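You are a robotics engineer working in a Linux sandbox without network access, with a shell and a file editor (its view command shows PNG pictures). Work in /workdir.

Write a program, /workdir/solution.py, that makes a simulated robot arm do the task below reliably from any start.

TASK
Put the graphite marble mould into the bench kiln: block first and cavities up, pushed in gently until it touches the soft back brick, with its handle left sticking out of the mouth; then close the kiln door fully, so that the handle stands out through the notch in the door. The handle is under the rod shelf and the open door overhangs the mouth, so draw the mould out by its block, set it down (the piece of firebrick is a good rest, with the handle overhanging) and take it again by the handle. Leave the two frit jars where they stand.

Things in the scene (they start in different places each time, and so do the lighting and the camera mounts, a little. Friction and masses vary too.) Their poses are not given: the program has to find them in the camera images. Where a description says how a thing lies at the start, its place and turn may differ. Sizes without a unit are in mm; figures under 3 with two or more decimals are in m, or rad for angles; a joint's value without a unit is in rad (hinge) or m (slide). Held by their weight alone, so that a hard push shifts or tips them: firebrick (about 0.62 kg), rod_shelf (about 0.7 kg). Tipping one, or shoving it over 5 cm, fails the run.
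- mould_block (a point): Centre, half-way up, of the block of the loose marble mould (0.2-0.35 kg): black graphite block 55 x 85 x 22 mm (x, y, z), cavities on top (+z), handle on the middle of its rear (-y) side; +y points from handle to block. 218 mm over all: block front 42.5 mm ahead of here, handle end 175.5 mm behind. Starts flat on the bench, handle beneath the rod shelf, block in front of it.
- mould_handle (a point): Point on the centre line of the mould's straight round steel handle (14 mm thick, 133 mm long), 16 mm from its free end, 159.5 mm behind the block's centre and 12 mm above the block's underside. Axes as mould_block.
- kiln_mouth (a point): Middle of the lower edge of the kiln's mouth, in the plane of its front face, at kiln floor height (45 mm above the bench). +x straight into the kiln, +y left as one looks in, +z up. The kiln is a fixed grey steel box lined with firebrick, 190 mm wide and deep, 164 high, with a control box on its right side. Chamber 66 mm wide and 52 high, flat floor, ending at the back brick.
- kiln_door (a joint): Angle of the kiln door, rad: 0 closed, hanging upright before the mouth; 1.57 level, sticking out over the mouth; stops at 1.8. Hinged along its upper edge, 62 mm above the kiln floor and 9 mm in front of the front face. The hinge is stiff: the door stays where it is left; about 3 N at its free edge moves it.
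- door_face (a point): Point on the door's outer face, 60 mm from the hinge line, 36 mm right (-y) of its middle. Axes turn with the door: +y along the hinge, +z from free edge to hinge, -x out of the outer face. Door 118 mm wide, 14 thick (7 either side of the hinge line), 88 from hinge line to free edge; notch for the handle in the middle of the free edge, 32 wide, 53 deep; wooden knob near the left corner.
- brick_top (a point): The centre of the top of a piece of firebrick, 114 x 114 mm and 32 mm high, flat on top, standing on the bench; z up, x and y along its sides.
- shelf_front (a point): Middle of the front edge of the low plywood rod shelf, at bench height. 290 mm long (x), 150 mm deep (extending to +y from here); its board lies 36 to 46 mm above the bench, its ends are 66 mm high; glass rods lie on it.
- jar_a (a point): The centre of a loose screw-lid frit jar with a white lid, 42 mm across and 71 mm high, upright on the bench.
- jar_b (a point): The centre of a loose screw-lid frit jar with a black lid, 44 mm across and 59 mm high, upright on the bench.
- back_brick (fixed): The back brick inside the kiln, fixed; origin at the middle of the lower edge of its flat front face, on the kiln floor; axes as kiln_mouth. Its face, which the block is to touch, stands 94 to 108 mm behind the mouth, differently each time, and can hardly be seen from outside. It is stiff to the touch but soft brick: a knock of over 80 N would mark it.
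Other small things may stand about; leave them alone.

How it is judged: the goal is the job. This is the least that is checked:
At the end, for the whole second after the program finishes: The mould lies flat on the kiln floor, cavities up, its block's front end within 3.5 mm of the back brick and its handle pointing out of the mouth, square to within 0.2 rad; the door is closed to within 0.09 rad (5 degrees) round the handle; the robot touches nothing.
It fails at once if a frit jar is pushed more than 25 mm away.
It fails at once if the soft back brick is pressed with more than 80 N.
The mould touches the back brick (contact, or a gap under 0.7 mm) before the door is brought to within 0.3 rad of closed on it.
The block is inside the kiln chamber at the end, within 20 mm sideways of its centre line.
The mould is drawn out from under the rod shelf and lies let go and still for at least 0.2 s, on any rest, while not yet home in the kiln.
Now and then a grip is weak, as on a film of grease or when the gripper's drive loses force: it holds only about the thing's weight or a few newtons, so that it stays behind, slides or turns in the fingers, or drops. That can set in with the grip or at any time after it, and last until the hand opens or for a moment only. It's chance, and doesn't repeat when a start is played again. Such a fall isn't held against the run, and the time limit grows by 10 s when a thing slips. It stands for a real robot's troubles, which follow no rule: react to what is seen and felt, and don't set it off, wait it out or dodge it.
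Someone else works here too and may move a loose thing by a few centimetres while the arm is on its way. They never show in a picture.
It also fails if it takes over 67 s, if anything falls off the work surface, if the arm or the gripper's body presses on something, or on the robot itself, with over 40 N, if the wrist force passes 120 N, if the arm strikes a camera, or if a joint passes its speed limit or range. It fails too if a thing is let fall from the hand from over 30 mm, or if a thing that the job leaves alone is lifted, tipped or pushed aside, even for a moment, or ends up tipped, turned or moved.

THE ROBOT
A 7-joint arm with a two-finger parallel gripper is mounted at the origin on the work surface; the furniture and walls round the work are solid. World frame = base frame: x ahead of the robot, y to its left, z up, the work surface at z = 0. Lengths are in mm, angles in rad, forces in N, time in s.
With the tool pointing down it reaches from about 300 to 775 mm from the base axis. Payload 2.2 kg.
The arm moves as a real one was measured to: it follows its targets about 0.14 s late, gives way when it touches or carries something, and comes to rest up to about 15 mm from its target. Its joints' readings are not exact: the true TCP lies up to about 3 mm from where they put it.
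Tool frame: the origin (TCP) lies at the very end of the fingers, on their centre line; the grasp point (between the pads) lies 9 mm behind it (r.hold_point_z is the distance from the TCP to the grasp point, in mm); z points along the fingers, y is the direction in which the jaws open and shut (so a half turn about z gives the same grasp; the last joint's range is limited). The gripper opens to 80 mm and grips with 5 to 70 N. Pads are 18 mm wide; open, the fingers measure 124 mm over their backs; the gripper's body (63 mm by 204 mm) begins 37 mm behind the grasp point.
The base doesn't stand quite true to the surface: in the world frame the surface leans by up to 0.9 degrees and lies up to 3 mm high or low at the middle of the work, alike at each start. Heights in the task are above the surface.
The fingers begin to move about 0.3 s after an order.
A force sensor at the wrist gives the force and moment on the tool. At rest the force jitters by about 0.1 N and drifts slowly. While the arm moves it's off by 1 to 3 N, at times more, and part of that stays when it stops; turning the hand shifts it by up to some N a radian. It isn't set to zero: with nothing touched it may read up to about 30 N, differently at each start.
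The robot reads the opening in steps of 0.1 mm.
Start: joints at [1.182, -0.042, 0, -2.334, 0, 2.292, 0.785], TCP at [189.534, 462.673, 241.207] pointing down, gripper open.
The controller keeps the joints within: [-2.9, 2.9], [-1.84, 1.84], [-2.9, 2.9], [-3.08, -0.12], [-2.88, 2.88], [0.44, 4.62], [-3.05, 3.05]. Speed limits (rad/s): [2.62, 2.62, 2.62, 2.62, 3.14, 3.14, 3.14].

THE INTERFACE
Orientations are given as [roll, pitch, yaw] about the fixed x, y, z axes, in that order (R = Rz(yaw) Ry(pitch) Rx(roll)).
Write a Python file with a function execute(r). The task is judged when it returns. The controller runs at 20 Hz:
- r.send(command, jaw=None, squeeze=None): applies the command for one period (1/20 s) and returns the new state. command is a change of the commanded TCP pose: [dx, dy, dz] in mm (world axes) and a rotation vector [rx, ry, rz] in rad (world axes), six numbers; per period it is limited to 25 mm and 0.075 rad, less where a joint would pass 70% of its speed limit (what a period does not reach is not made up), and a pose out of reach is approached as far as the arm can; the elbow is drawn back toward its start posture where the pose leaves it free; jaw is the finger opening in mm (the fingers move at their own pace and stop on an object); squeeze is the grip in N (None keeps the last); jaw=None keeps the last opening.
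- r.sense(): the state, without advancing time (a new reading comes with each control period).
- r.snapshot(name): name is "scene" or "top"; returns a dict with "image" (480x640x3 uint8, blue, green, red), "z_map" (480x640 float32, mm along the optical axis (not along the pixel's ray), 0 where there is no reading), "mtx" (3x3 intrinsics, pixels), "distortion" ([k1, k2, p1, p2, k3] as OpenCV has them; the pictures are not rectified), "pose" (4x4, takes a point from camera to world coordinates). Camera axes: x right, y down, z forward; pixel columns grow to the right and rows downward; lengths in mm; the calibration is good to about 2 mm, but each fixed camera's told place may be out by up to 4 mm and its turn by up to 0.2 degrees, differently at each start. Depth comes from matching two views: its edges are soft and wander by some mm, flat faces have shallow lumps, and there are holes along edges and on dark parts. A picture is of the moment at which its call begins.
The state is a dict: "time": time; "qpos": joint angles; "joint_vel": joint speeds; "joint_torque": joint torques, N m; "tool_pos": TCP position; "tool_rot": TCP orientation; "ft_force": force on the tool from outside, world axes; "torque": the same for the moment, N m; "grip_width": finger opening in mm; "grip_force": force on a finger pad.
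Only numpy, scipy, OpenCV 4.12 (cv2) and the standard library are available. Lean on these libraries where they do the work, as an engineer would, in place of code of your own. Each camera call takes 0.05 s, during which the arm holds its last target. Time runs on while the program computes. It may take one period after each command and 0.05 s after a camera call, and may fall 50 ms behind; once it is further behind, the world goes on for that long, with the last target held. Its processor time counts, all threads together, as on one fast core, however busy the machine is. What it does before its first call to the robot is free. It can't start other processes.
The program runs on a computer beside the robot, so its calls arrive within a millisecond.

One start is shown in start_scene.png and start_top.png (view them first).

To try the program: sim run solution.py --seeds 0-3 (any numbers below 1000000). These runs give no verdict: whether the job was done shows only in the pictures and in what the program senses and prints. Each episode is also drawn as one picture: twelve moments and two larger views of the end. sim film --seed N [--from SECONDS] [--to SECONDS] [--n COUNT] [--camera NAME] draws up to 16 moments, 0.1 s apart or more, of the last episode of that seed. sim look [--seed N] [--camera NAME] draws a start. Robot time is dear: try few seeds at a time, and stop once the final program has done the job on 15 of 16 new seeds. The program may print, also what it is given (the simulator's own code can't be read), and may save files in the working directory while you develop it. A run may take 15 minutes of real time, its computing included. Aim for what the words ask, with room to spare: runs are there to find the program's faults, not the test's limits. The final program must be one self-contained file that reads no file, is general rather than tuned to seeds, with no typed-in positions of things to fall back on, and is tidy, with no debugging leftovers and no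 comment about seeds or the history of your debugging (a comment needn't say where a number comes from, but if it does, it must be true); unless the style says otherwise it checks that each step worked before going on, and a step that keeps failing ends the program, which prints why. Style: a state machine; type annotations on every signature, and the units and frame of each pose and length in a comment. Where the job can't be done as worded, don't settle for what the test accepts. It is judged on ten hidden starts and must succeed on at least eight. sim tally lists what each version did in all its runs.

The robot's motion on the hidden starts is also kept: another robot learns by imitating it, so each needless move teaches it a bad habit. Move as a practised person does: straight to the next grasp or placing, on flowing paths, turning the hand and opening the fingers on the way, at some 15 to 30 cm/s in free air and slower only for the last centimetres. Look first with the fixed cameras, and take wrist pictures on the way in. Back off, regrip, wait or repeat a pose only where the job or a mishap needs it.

View /workdir/start_scene.png

View /workdir/start_top.png

```bash
cd /workdir; ls -la; sim --help; sim run --help; sim look --help; sim film --help; python3 -V; nproc
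```

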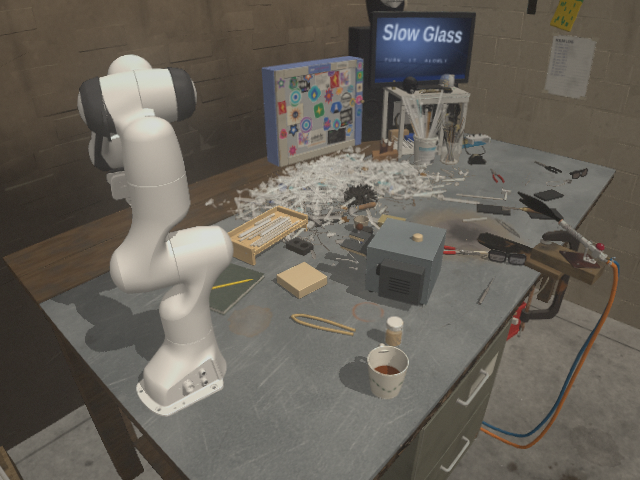

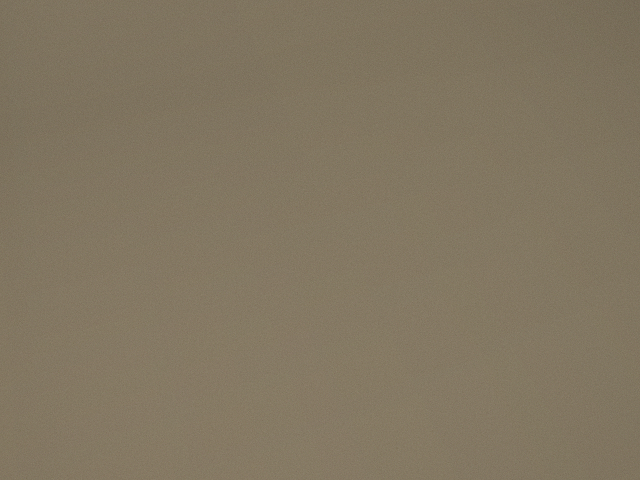

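```text
total 900
drwxr-xr-x  3 agent agent   4096 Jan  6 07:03 .
drwxr-xr-x 23 root  root    4096 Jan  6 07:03 ..
drwxr-xr-x  2 agent agent   4096 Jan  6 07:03 pics
-rw-r--r--  1 agent agent 446532 Jan  1  1970 start_scene.png
-rw-r--r--  1 agent agent 456126 Jan  1  1970 start_top.png
usage: sim [-h] {run,look,film,tally} ...

positional arguments:
  {run,look,film,tally}

options:
  -h, --help            show this help message and exit
usage: sim run [-h] [--seeds SEEDS] [--film] program

positional arguments:
  program

options:
  -h, --help     show this help message and exit
  --seeds SEEDS
  --film
usage: sim look [-h] [--seed SEED] [--camera CAMERA]

options:
  -h, --help       show this help message and exit
  --seed SEED
  --camera CAMERA
usage: sim film [-h] [--seed SEED] [--from START] [--to STOP] [--n N]
                [--camera CAMERA]

options:
  -h, --help       show this help message and exit
  --seed SEED
  --from START
  --to STOP
  --n N
  --camera CAMERA
Python 3.13.15
4
```

```bash
cd /workdir; cat > probe.py <<'E'
import numpy as np, pickle, time
def execute(r):
    s=r.sense(); print(s, r.hold_point_z, [a for a in dir(r) if not a.startswith('_')])
    d={}
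    for n in ('scene','top'):
        d[n]=r.snapshot(n)
        print(n,d[n]['mtx'],d[n]['distortion'],d[n]['pose'], np.percentile(d[n]['z_map'],[0,5,50,95,100]))
    d['s']=s
    pickle.dump(d,open('d0.pkl','wb'))
E
sim run probe.py --seeds 0; ls pics; sim look --seed 1; sim look --seed 1 --camera foo
```

```text
seed 0: ran (1.4 s)
  peaks (forces smoothed over 0.04 s; joint_speed as a share of its limit): {'wrist_N': 0.02, 'joint_speed': 0.0}
  printed:
    {'time': 0.0, 'qpos': array([ 1.18189259e+00, -4.18595899e-02,  1.13740138e-04, -2.33493280e+00,
           -9.00587631e-08,  2.29222950e+00,  7.85413509e-01]), 'joint_vel': array([-0.00066468,  0.00044181, -0.00023178,  0.00123579,  0.00099208,
            0.00093706, -0.00014312]), 'joint_torque': array([ -0.17904292, -26.71287503,  -0.19729102,  20.89097772,
             0.47557253,   2.3323248 ,  -0.05249578]), 'tool_pos': array([189.41193   , 462.38368212, 240.94100082]), 'tool_rot': array([3.14158781e+00, 8.43710269e-04, 1.18198978e+00]), 'ft_force': array([  6.45574865,  12.59099418, -21.10159115]), 'torque': array([ 0.30022175, -0.38233179, -0.13949105]), 'grip_force': 0.0, 'grip_width': 80.53500000000001} 8.8 ['IKError', 'hold_point_z', 'send', 'sense', 'snapshot']
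    scene [[455.03770197   0.         319.4901466 ]
     [  0.         455.03770197 239.64685728]
     [  0.           0.           1.        ]] [-0.11888656  0.          0.          0.          0.        ] [[ 6.69656356e-01 -3.91801327e-01  6.30913690e-01 -3.60286959e+02]
     [-7.41950609e-01 -3.15528152e-01  5.91566800e-01 -7.69936428e+02]
     [-3.27056265e-02 -8.64253264e-01 -5.01992666e-01  8.16604221e+02]
     [ 0.00000000e+00  0.00000000e+00  0.00000000e+00  1.00000000e+00]] [   0.            0.         1580.64129639 2427.43919678 2734.21508789]
    top [[658.87833361   0.         318.93970826]
     [  0.         658.87833361 243.46339166]
     [  0.           0.           1.        ]] [-0.00611251  0.          0.          0.          0.        ] [[-3.49929326e-01 -7.36708333e-01  5.78627945e-01 -5.23792066e+02]
     [-9.36768904e-01  2.72771124e-01 -2.19225760e-01  5.18560293e+02]
     [ 3.67244978e-03 -6.18754189e-01 -7.85576073e-01  1.58122901e+03]
     [ 0.00000000e+00  0.00000000e+00  0.00000000e+00  1.00000000e+00]] [ 0.          0.          0.         50.97817307 52.80157089]
1 run
picture: /workdir/pics/look_1.png
refused: cameras: scene, top
```

View /workdir/pics/look_1.png

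```bash
cd /workdir; ls pics; python3 -c "
import pickle,cv2,numpy as np
d=pickle.load(open('d0.pkl','rb'))
z=d['top']['z_map'];print((z>0).mean())
a=cv2.applyColorMap(np.clip((d['scene']['z_map']-800)/1500*255,0,255).astype('u1'),cv2.COLORMAP_TURBO)
b=cv2.applyColorMap(np.clip(z*4,0,255).astype('u1'),cv2.COLORMAP_TURBO)
cv2.imwrite('v.png',np.vstack([np.hstack([d['scene']['image'],d['top']['image']]),np.hstack([a,b])]))
"; python3 -c "import matplotlib"
```

View /workdir/v.png

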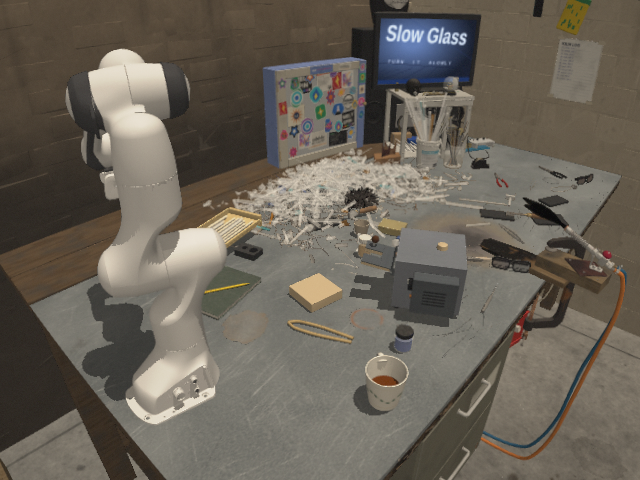

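```text
look_1.png
0.3535872395833333
Traceback (most recent call last):
  File "<string>", line 1, in <module>
    import matplotlib
ModuleNotFoundError: No module named 'matplotlib'
```

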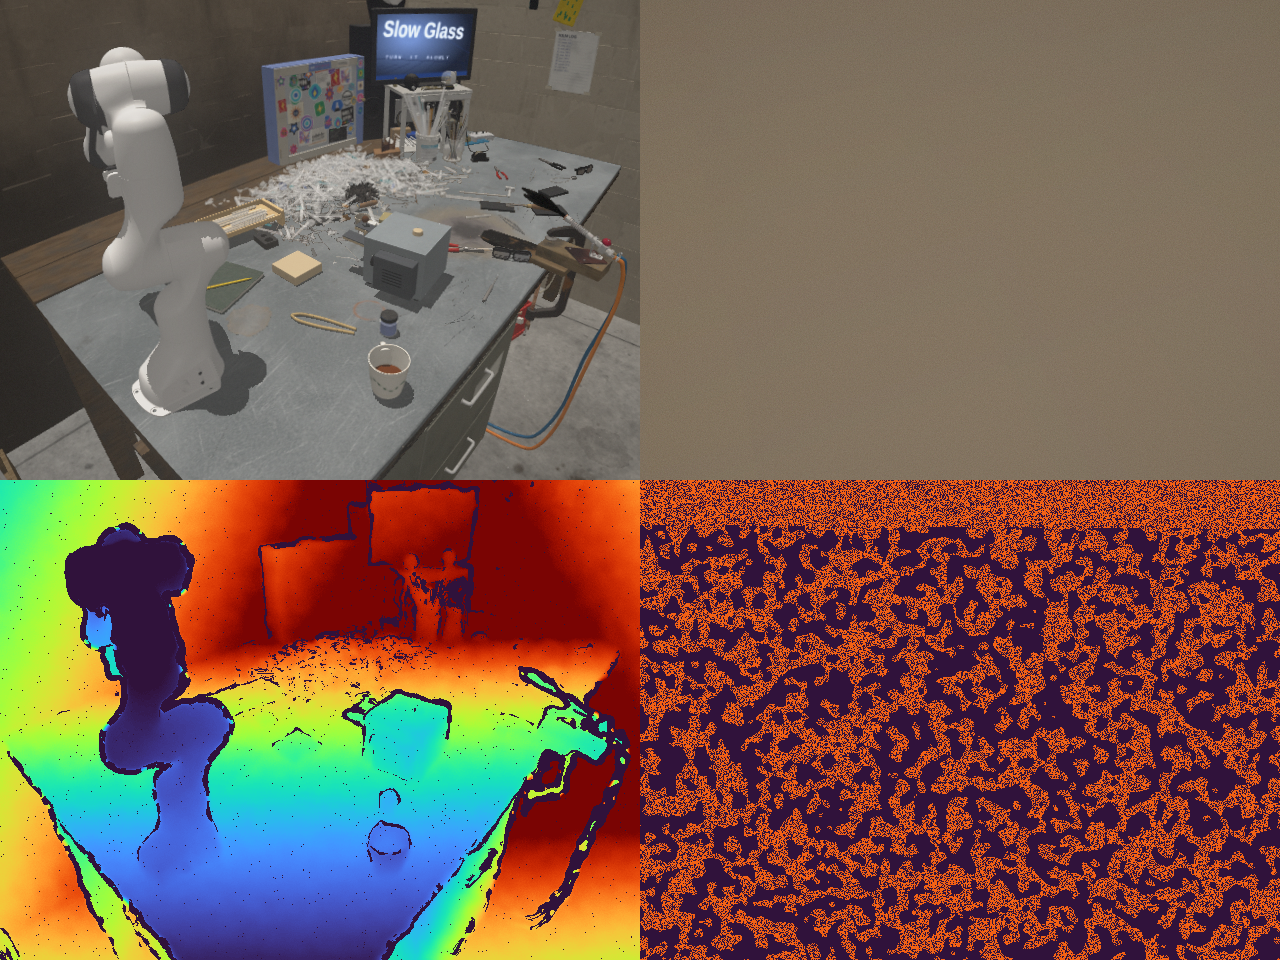

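```bash
cd /workdir; mkdir -p data; cat > probe.py <<'E'
import numpy as np, pickle, time, os
def execute(r):
    d={'s':r.sense()}
    d['scene']=[r.snapshot('scene') for i in range(6)]
    d['top']=r.snapshot('top')
    print(d['top']['pose'][:3,3],np.percentile(d['top']['z_map'],[50,95,100]),d['scene'][0]['pose'][:3,3])
    pickle.dump(d,open('data/s_%d.pkl'%int(abs(d['s']['ft_force'][0])*1e5),'wb'))
    print(int(abs(d['s']['ft_force'][0])*1e5))
E
sim run probe.py --seeds 0-7; ls pics
```

```text
seed 0: ran (1.65 s)
  peaks (forces smoothed over 0.04 s; joint_speed as a share of its limit): {'wrist_N': 0.02, 'joint_speed': 0.0}
  printed:
    [-523.79206567  518.56029272 1581.22901115] [ 0.         50.97494755 52.78009796] [-360.28695908 -769.93642843  816.60422052]
    645574
seed 1: ran (1.65 s)
  peaks (forces smoothed over 0.04 s; joint_speed as a share of its limit): {'wrist_N': 0.02, 'joint_speed': 0.0}
  printed:
    [-521.5579819   507.12178617 1578.29348363] [ 0.        51.1119606 52.871315 ] [-344.95650686 -752.1468335   821.14937415]
    192557
seed 2: ran (1.65 s)
  peaks (forces smoothed over 0.04 s; joint_speed as a share of its limit): {'wrist_N': 0.02, 'joint_speed': 0.0}
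  printed:
    [-536.89574994  500.48913839 1604.9949543 ] [58.41631699 78.74899902 84.42380524] [-364.25403443 -771.87347159  827.19617746]
    48104
seed 3: ran (1.65 s)
  peaks (forces smoothed over 0.04 s; joint_speed as a share of its limit): {'wrist_N': 0.02, 'joint_speed': 0.0}
  printed:
    [-521.43804606  499.9498916  1600.24915772] [52.57571602 70.772752   75.65207672] [-355.32969681 -760.65896903  831.29456167]
    590334
seed 4: ran (1.65 s)
  peaks (forces smoothed over 0.04 s; joint_speed as a share of its limit): {'wrist_N': 0.02, 'joint_speed': 0.0}
  printed:
    [-519.79169808  505.6250201  1575.75217594] [ 0.         50.70872269 52.82781982] [-348.57532544 -749.26671712  841.04164315]
    1460752
seed 5: ran (1.65 s)
  peaks (forces smoothed over 0.04 s; joint_speed as a share of its limit): {'wrist_N': 0.02, 'joint_speed': 0.0}
  printed:
    [-545.84210572  506.10054292 1605.31468014] [65.16931152 88.7033329  94.10629272] [-354.32721186 -743.54602993  818.73509259]
    295737
seed 6: ran (1.65 s)
  peaks (forces smoothed over 0.04 s; joint_speed as a share of its limit): {'wrist_N': 0.02, 'joint_speed': 0.0}
  printed:
    [-537.18079228  486.87903986 1604.68902165] [57.45932388 77.08917427 82.35543823] [-342.89348632 -743.81012005  842.20775023]
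    664806
seed 7: ran (1.65 s)
  peaks (forces smoothed over 0.04 s; joint_speed as a share of its limit): {'wrist_N': 0.02, 'joint_speed': 0.0}
  printed:
    [-519.75560108  517.11356988 1574.51123871] [   0.         1761.99984131 2893.8347168 ] [-373.69153842 -764.91508532  814.90031667]
    349774
8 run
look_1.png
```

```bash
cd /workdir/data; i=0; for n in 645574 192557 48104 590334 1460752 295737 664806 349774; do mv s_$n.pkl s$i.pkl; i=$((i+1)); done; cd ..; python3 -c "
import pickle,cv2,numpy as np
D=[pickle.load(open(f'data/s{i}.pkl','rb')) for i in range(8)]
t=[cv2.resize(d['top']['image'],(320,240)) for d in D]
cv2.imwrite('v.png',np.vstack([np.hstack(t[:4]),np.hstack(t[4:])]))
t=[cv2.resize(np.mean([s['image'] for s in d['scene']],0)[180:360,180:480].astype('u1'),None,fx=3,fy=3,interpolation=cv2.INTER_CUBIC) for d in D]
cv2.imwrite('v2.png',np.vstack([np.hstack(t[i:i+2]) for i in (0,2)]))
cv2.imwrite('v3.png',np.vstack([np.hstack(t[i:i+2]) for i in (4,6)]))
"
```

View /workdir/v.png

View /workdir/v2.png

View /workdir/v3.png

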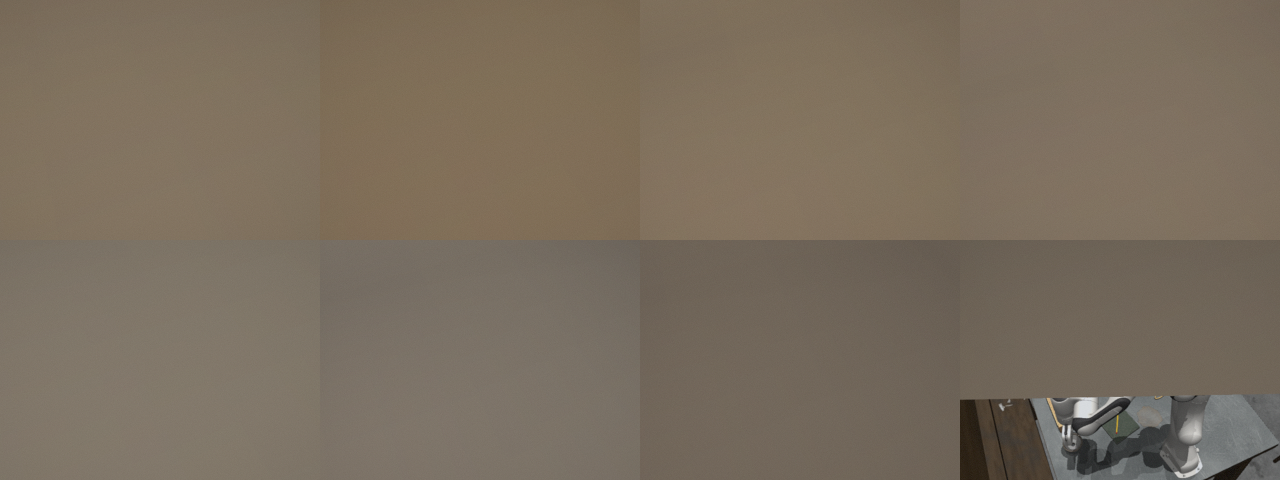

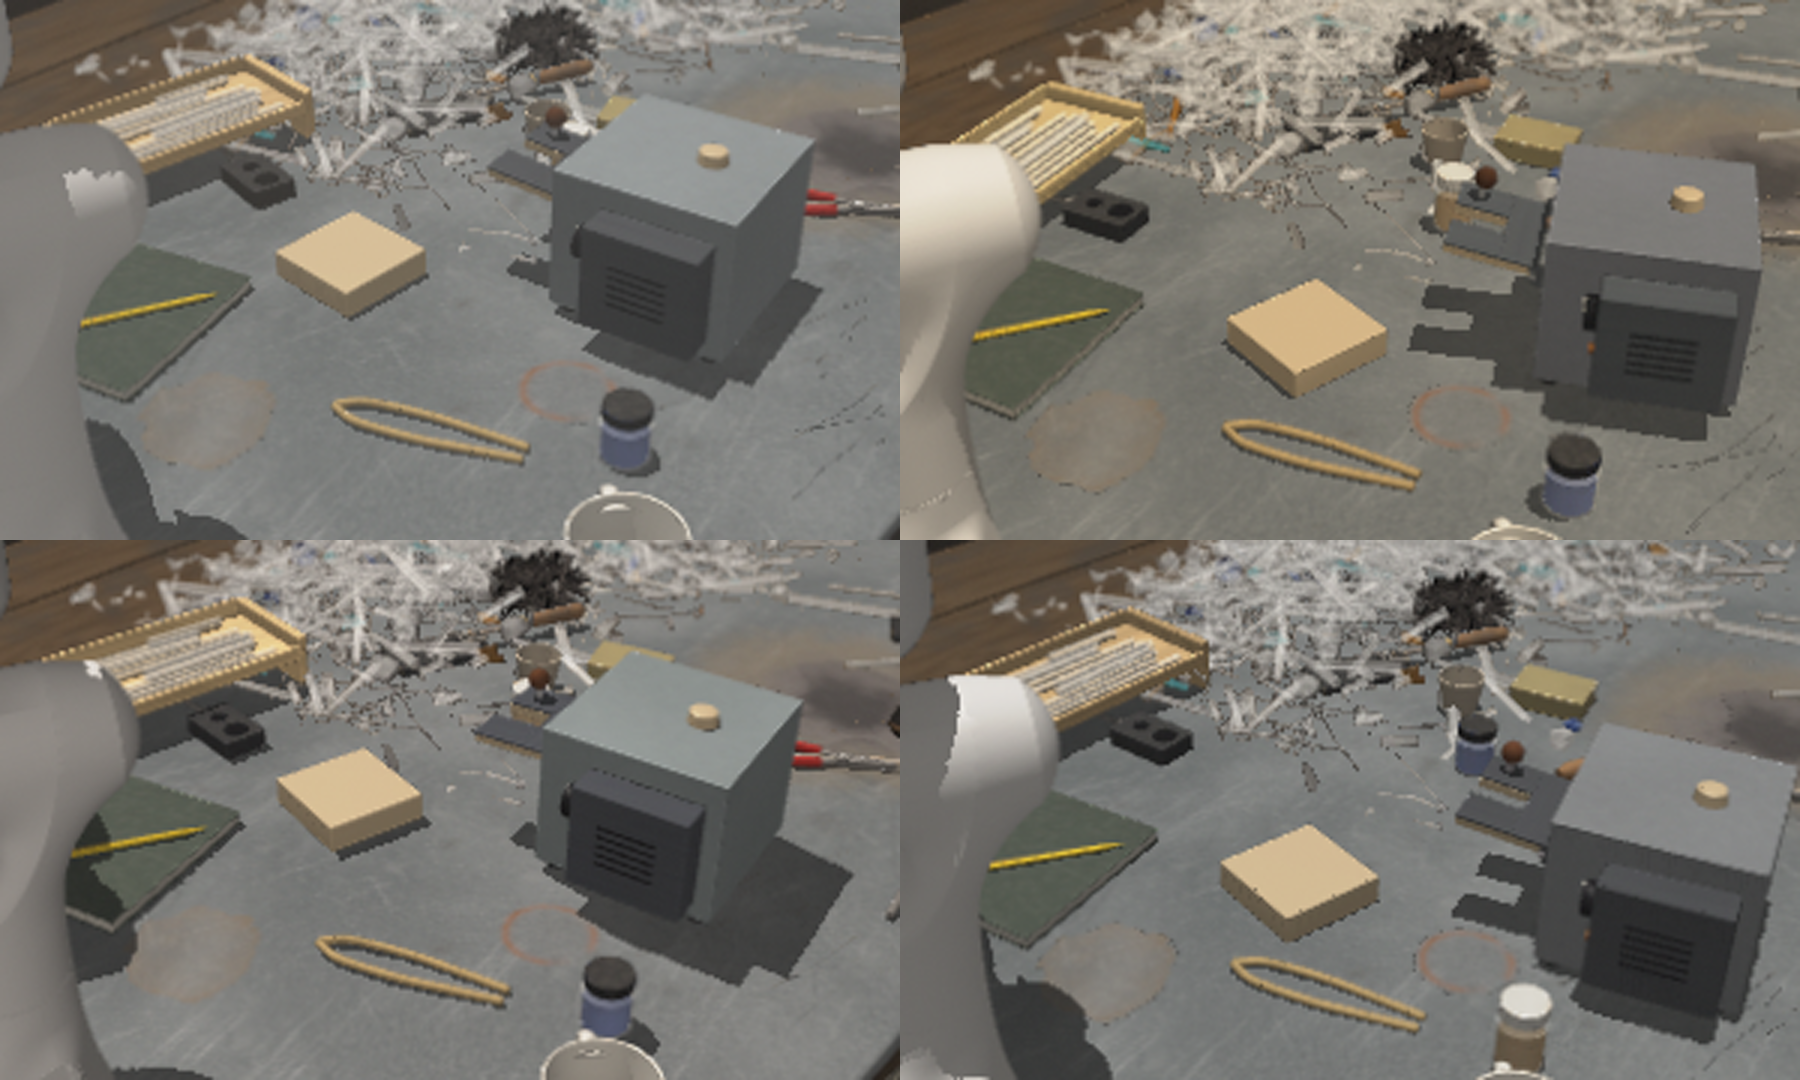

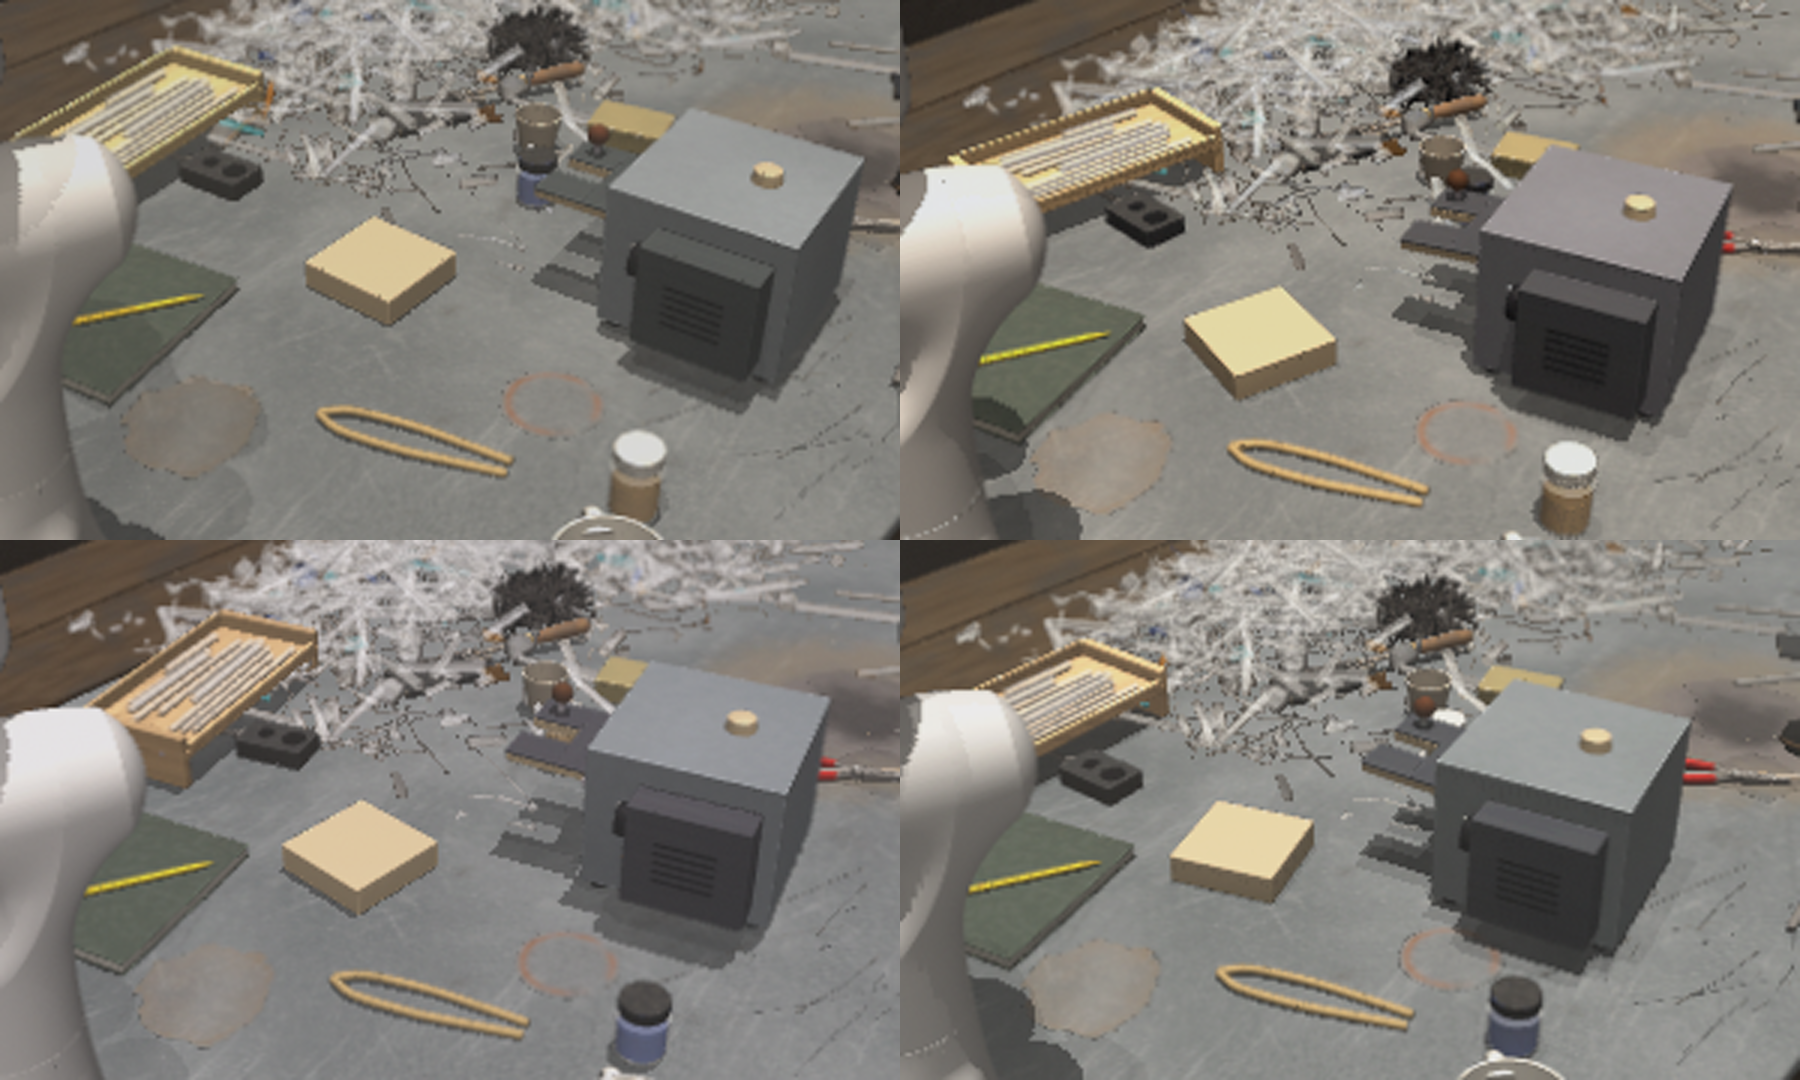

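```bash
cd /workdir; cat > util.py <<'E'
import pickle,cv2,numpy as np
def load(i): return pickle.load(open(f'data/s{i}.pkl','rb'))
def cloud(s,z=None):
    z=s['z_map'] if z is None else z
    v,u=np.mgrid[:480,:640]
    n=cv2.undistortPoints(np.stack([u,v],-1).reshape(-1,1,2).astype('f8'),np.array(s['mtx']),np.array(s['distortion'])).reshape(480,640,2)
    P=np.dstack([n*z[...,None],z])
    T=np.array(s['pose']); return P@T[:3,:3].T+T[:3,3]
E
python3 -c "
from util import *
o=[];o2=[]
for i in (0,1,4,6):
    d=load(i); Z=np.array([s['z_map'] for s in d['scene']]); 
    print('temporal std',np.median(Z.std(0)[250:350,250:350]), np.array([s['image'] for s in d['scene']]).std(0).mean())
    n=(Z>0).sum(0); z=Z.sum(0)/np.maximum(n,1)
    P=cloud(d['scene'][0],z); im=d['scene'][0]['image']
    m=(n>0)&(P[...,0]>100)&(P[...,0]<900)&(abs(P[...,1]-100)<500)&(P[...,2]<200)
    p=P[m];c=im[m];k=np.argsort(p[:,2])
    I=np.zeros((800,1000,3),'u1');H=I.copy()
    col=cv2.applyColorMap(np.clip((p[:,2]+10)/190*255,0,255).astype('u1'),cv2.COLORMAP_TURBO)[:,0]
    for j in k:
        q=(int(600-p[j,1]),int(900-p[j,0]))
        cv2.circle(I,q,2,c[j].tolist(),-1);cv2.circle(H,q,2,col[j].tolist(),-1)
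    for x in range(0,1000,100):
        for A in (I,H):
            cv2.line(A,(x,0),(x,800),(255,255,255),1);cv2.line(A,(0,x),(1000,x),(255,255,255),1)
            cv2.putText(A,str(600-x),(x,12),0,.5,(0,255,0));cv2.putText(A,str(900-x),(0,x),0,.5,(0,255,0))
    o.append(np.hstack([I,H]))
    h=cv2.applyColorMap(np.clip((P[...,2]+10)/60*255,0,255).astype('u1'),cv2.COLORMAP_TURBO);h[n==0]=0
    o2.append(cv2.resize(h[180:360,180:480],None,fx=3,fy=3,interpolation=0))
cv2.imwrite('v.png',np.vstack(o[:2]));cv2.imwrite('v2.png',np.vstack([np.hstack(o2[:2]),np.hstack(o2[2:])]))
"
```

View /workdir/v.png

View /workdir/v2.png

```text
temporal std 3.4196002 0.8956518135138453
temporal std 3.4143634 0.915705080948033
temporal std 3.597321 0.9420892237264803
temporal std 3.5261574 0.9060129662972817
```

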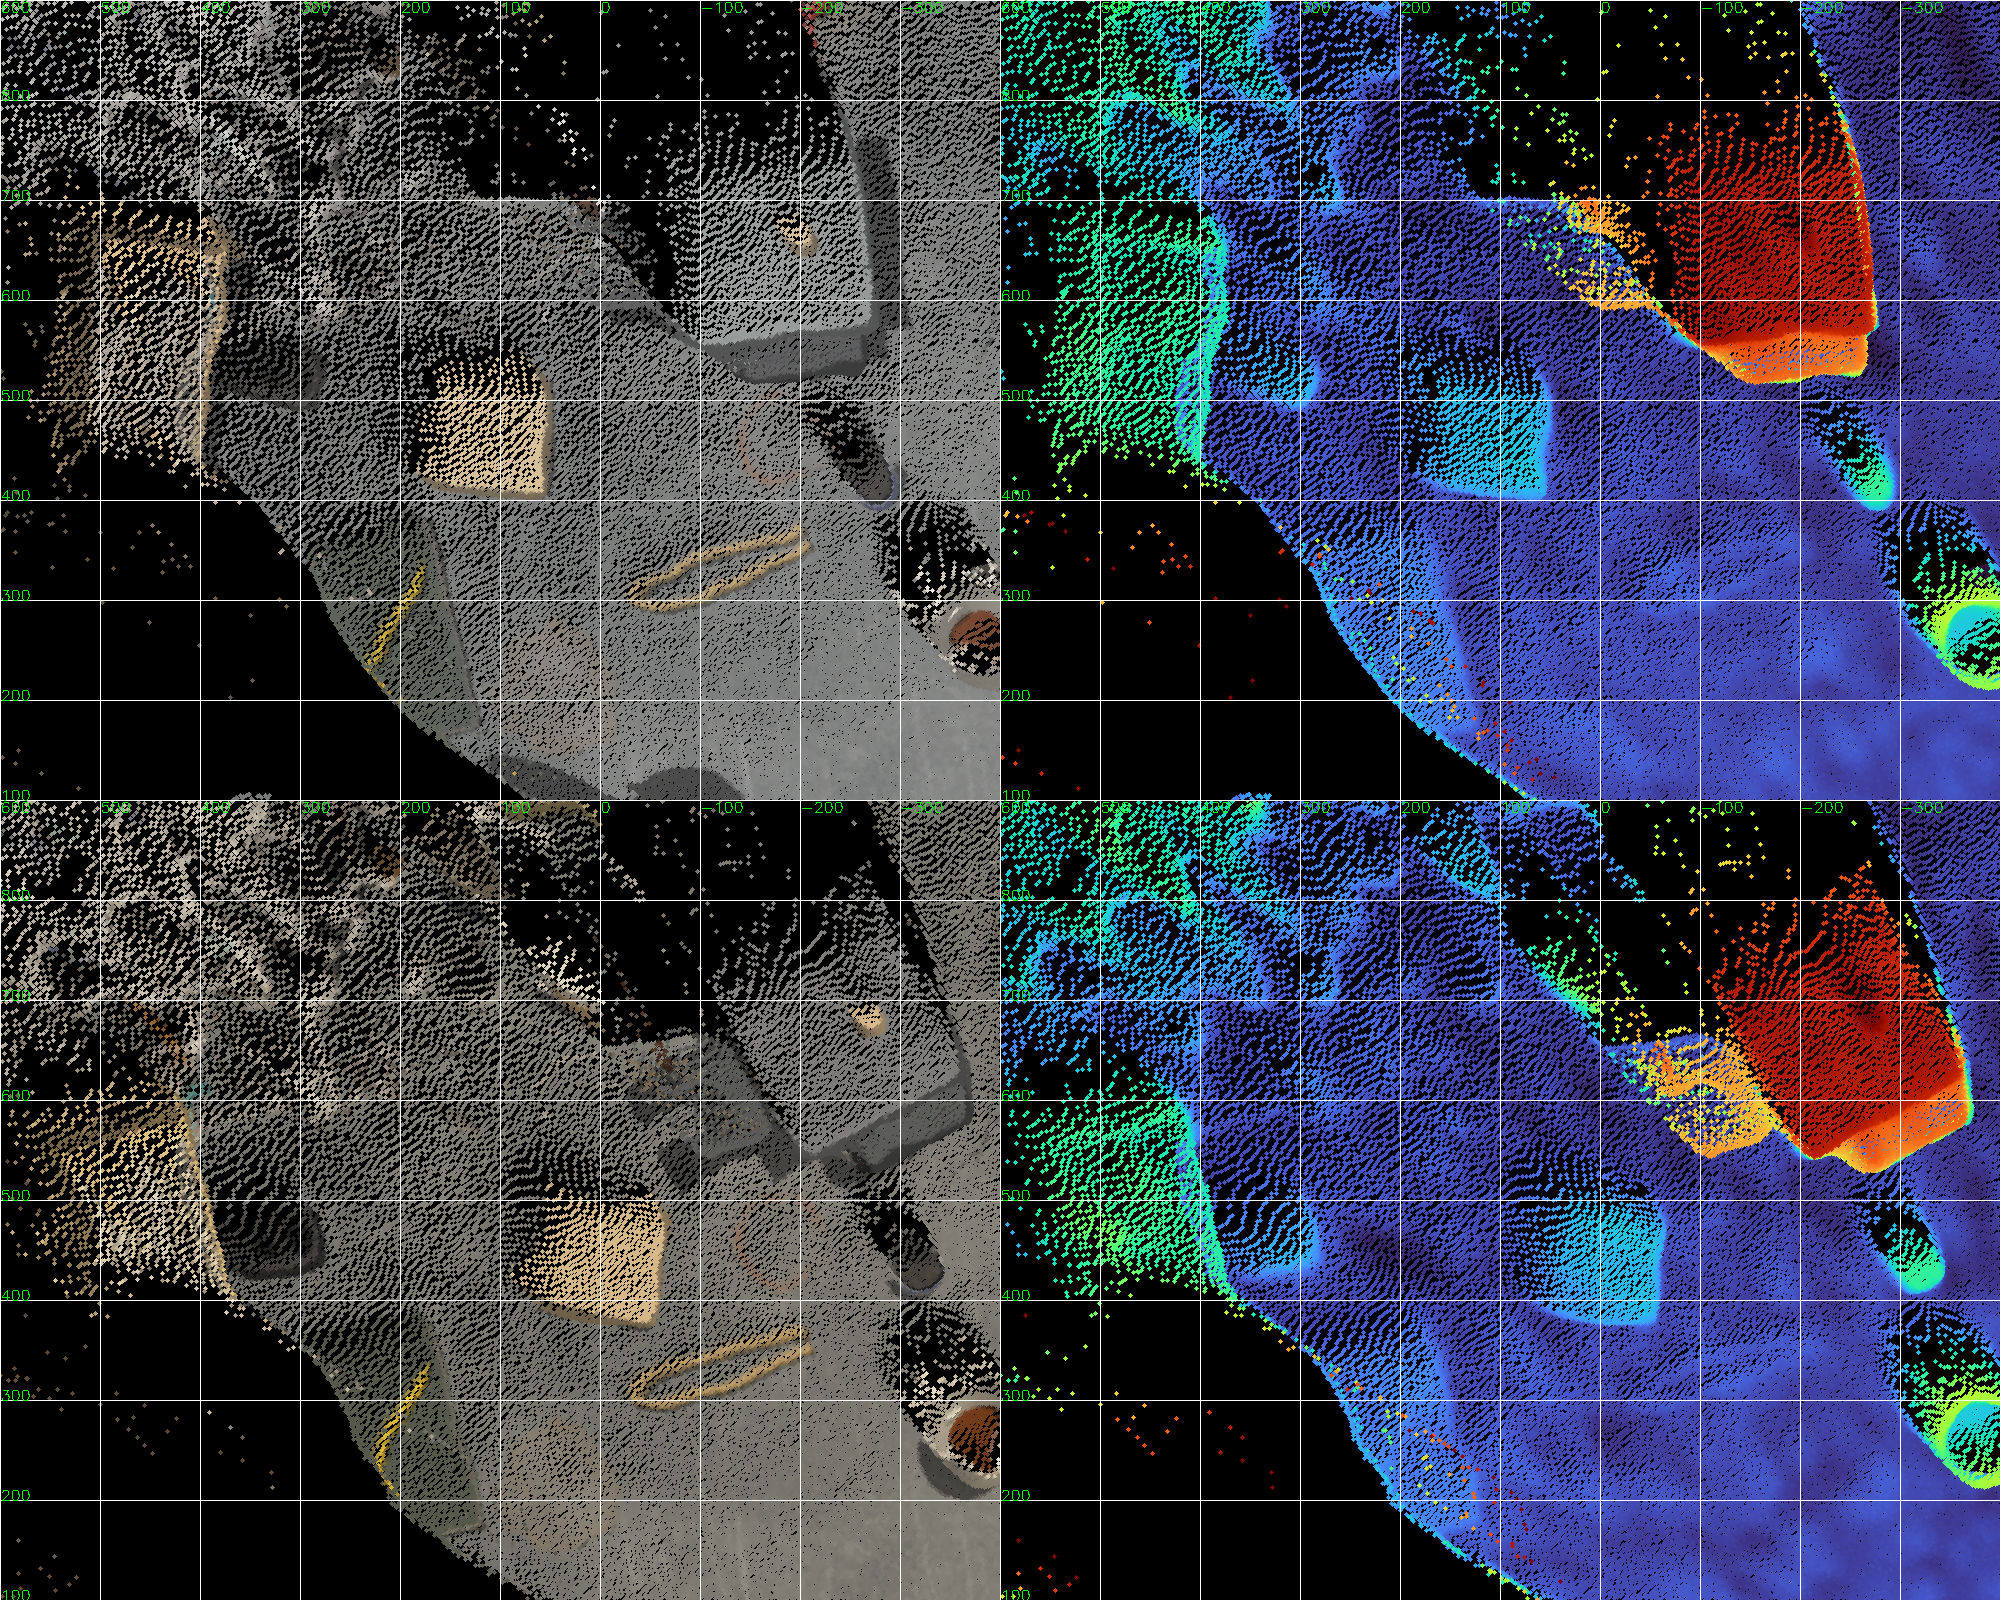

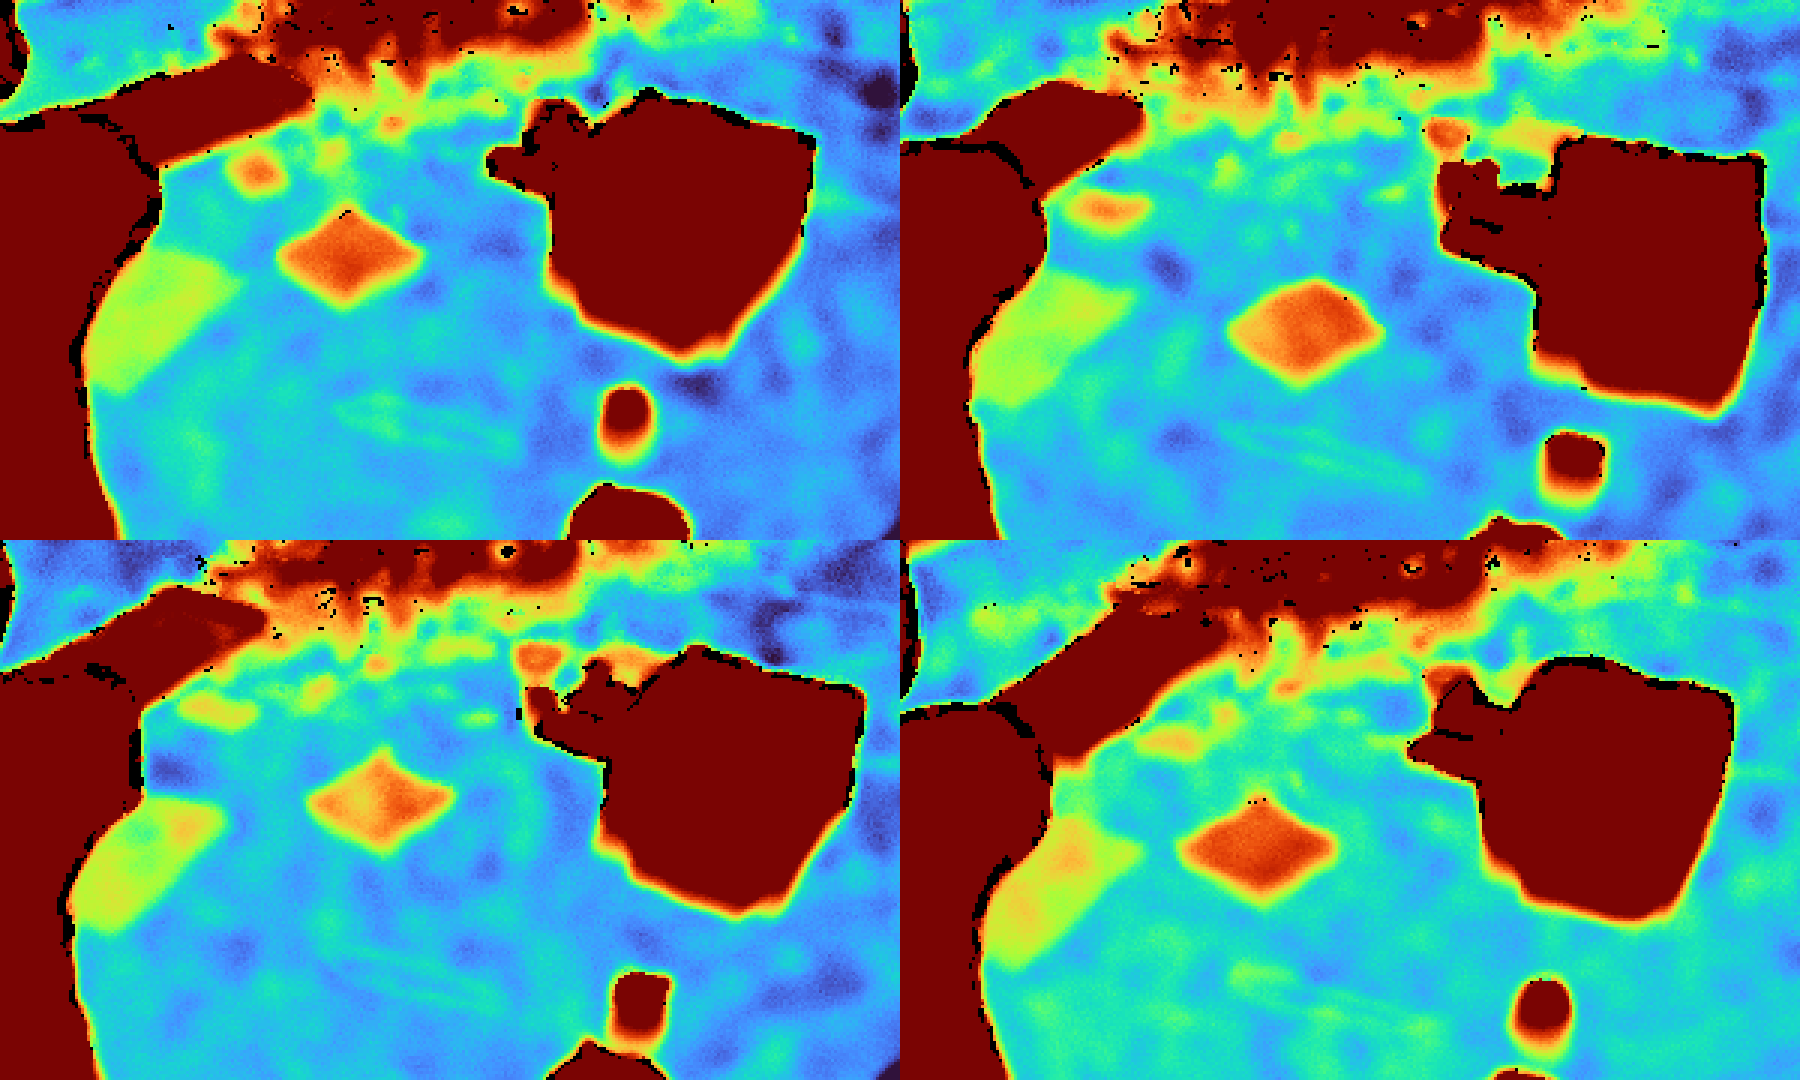

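```bash
cd /workdir; python3 -c "
from util import *
c=[(266,240),(248,251),(255,243),(263,245),(253,237),(261,252),(272,248),(247,258)]
t=[]
for i in range(8):
    im=load(i)['scene'][0]['image']; u,v=c[i]
    a=im[v-18:v+18,u-24:u+24].astype('f4')
    t.append(cv2.resize(np.clip(a*2,0,255).astype('u1'),None,fx=10,fy=10,interpolation=0))
cv2.imwrite('v.png',np.vstack([np.hstack(t[:4]),np.hstack(t[4:])]))
t=[]
for i in (0,1,3,5):
    im=load(i)['scene'][0]['image']
    t.append(cv2.resize(np.clip(im[205:330,335:485]*1.5,0,255).astype('u1'),None,fx=6,fy=6,interpolation=0))
cv2.imwrite('v2.png',np.vstack([np.hstack(t[:2]),np.hstack(t[2:])]))
for i in range(8): s=load(i)['scene'][0];print(s['mtx'].ravel()[[0,2,5]],s['distortion'][0])
"
```

View /workdir/v.png

View /workdir/v2.png

```text
[455.03770197 319.4901466  239.64685728] -0.11888656023898363
[455.03770197 319.4901466  239.64685728] -0.11888656023898363
[455.03770197 319.4901466  239.64685728] -0.11888656023898363
[455.03770197 319.4901466  239.64685728] -0.11888656023898363
[455.03770197 319.4901466  239.64685728] -0.11888656023898363
[455.03770197 319.4901466  239.64685728] -0.11888656023898363
[455.03770197 319.4901466  239.64685728] -0.11888656023898363
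[455.03770197 319.4901466  239.64685728] -0.11888656023898363
```

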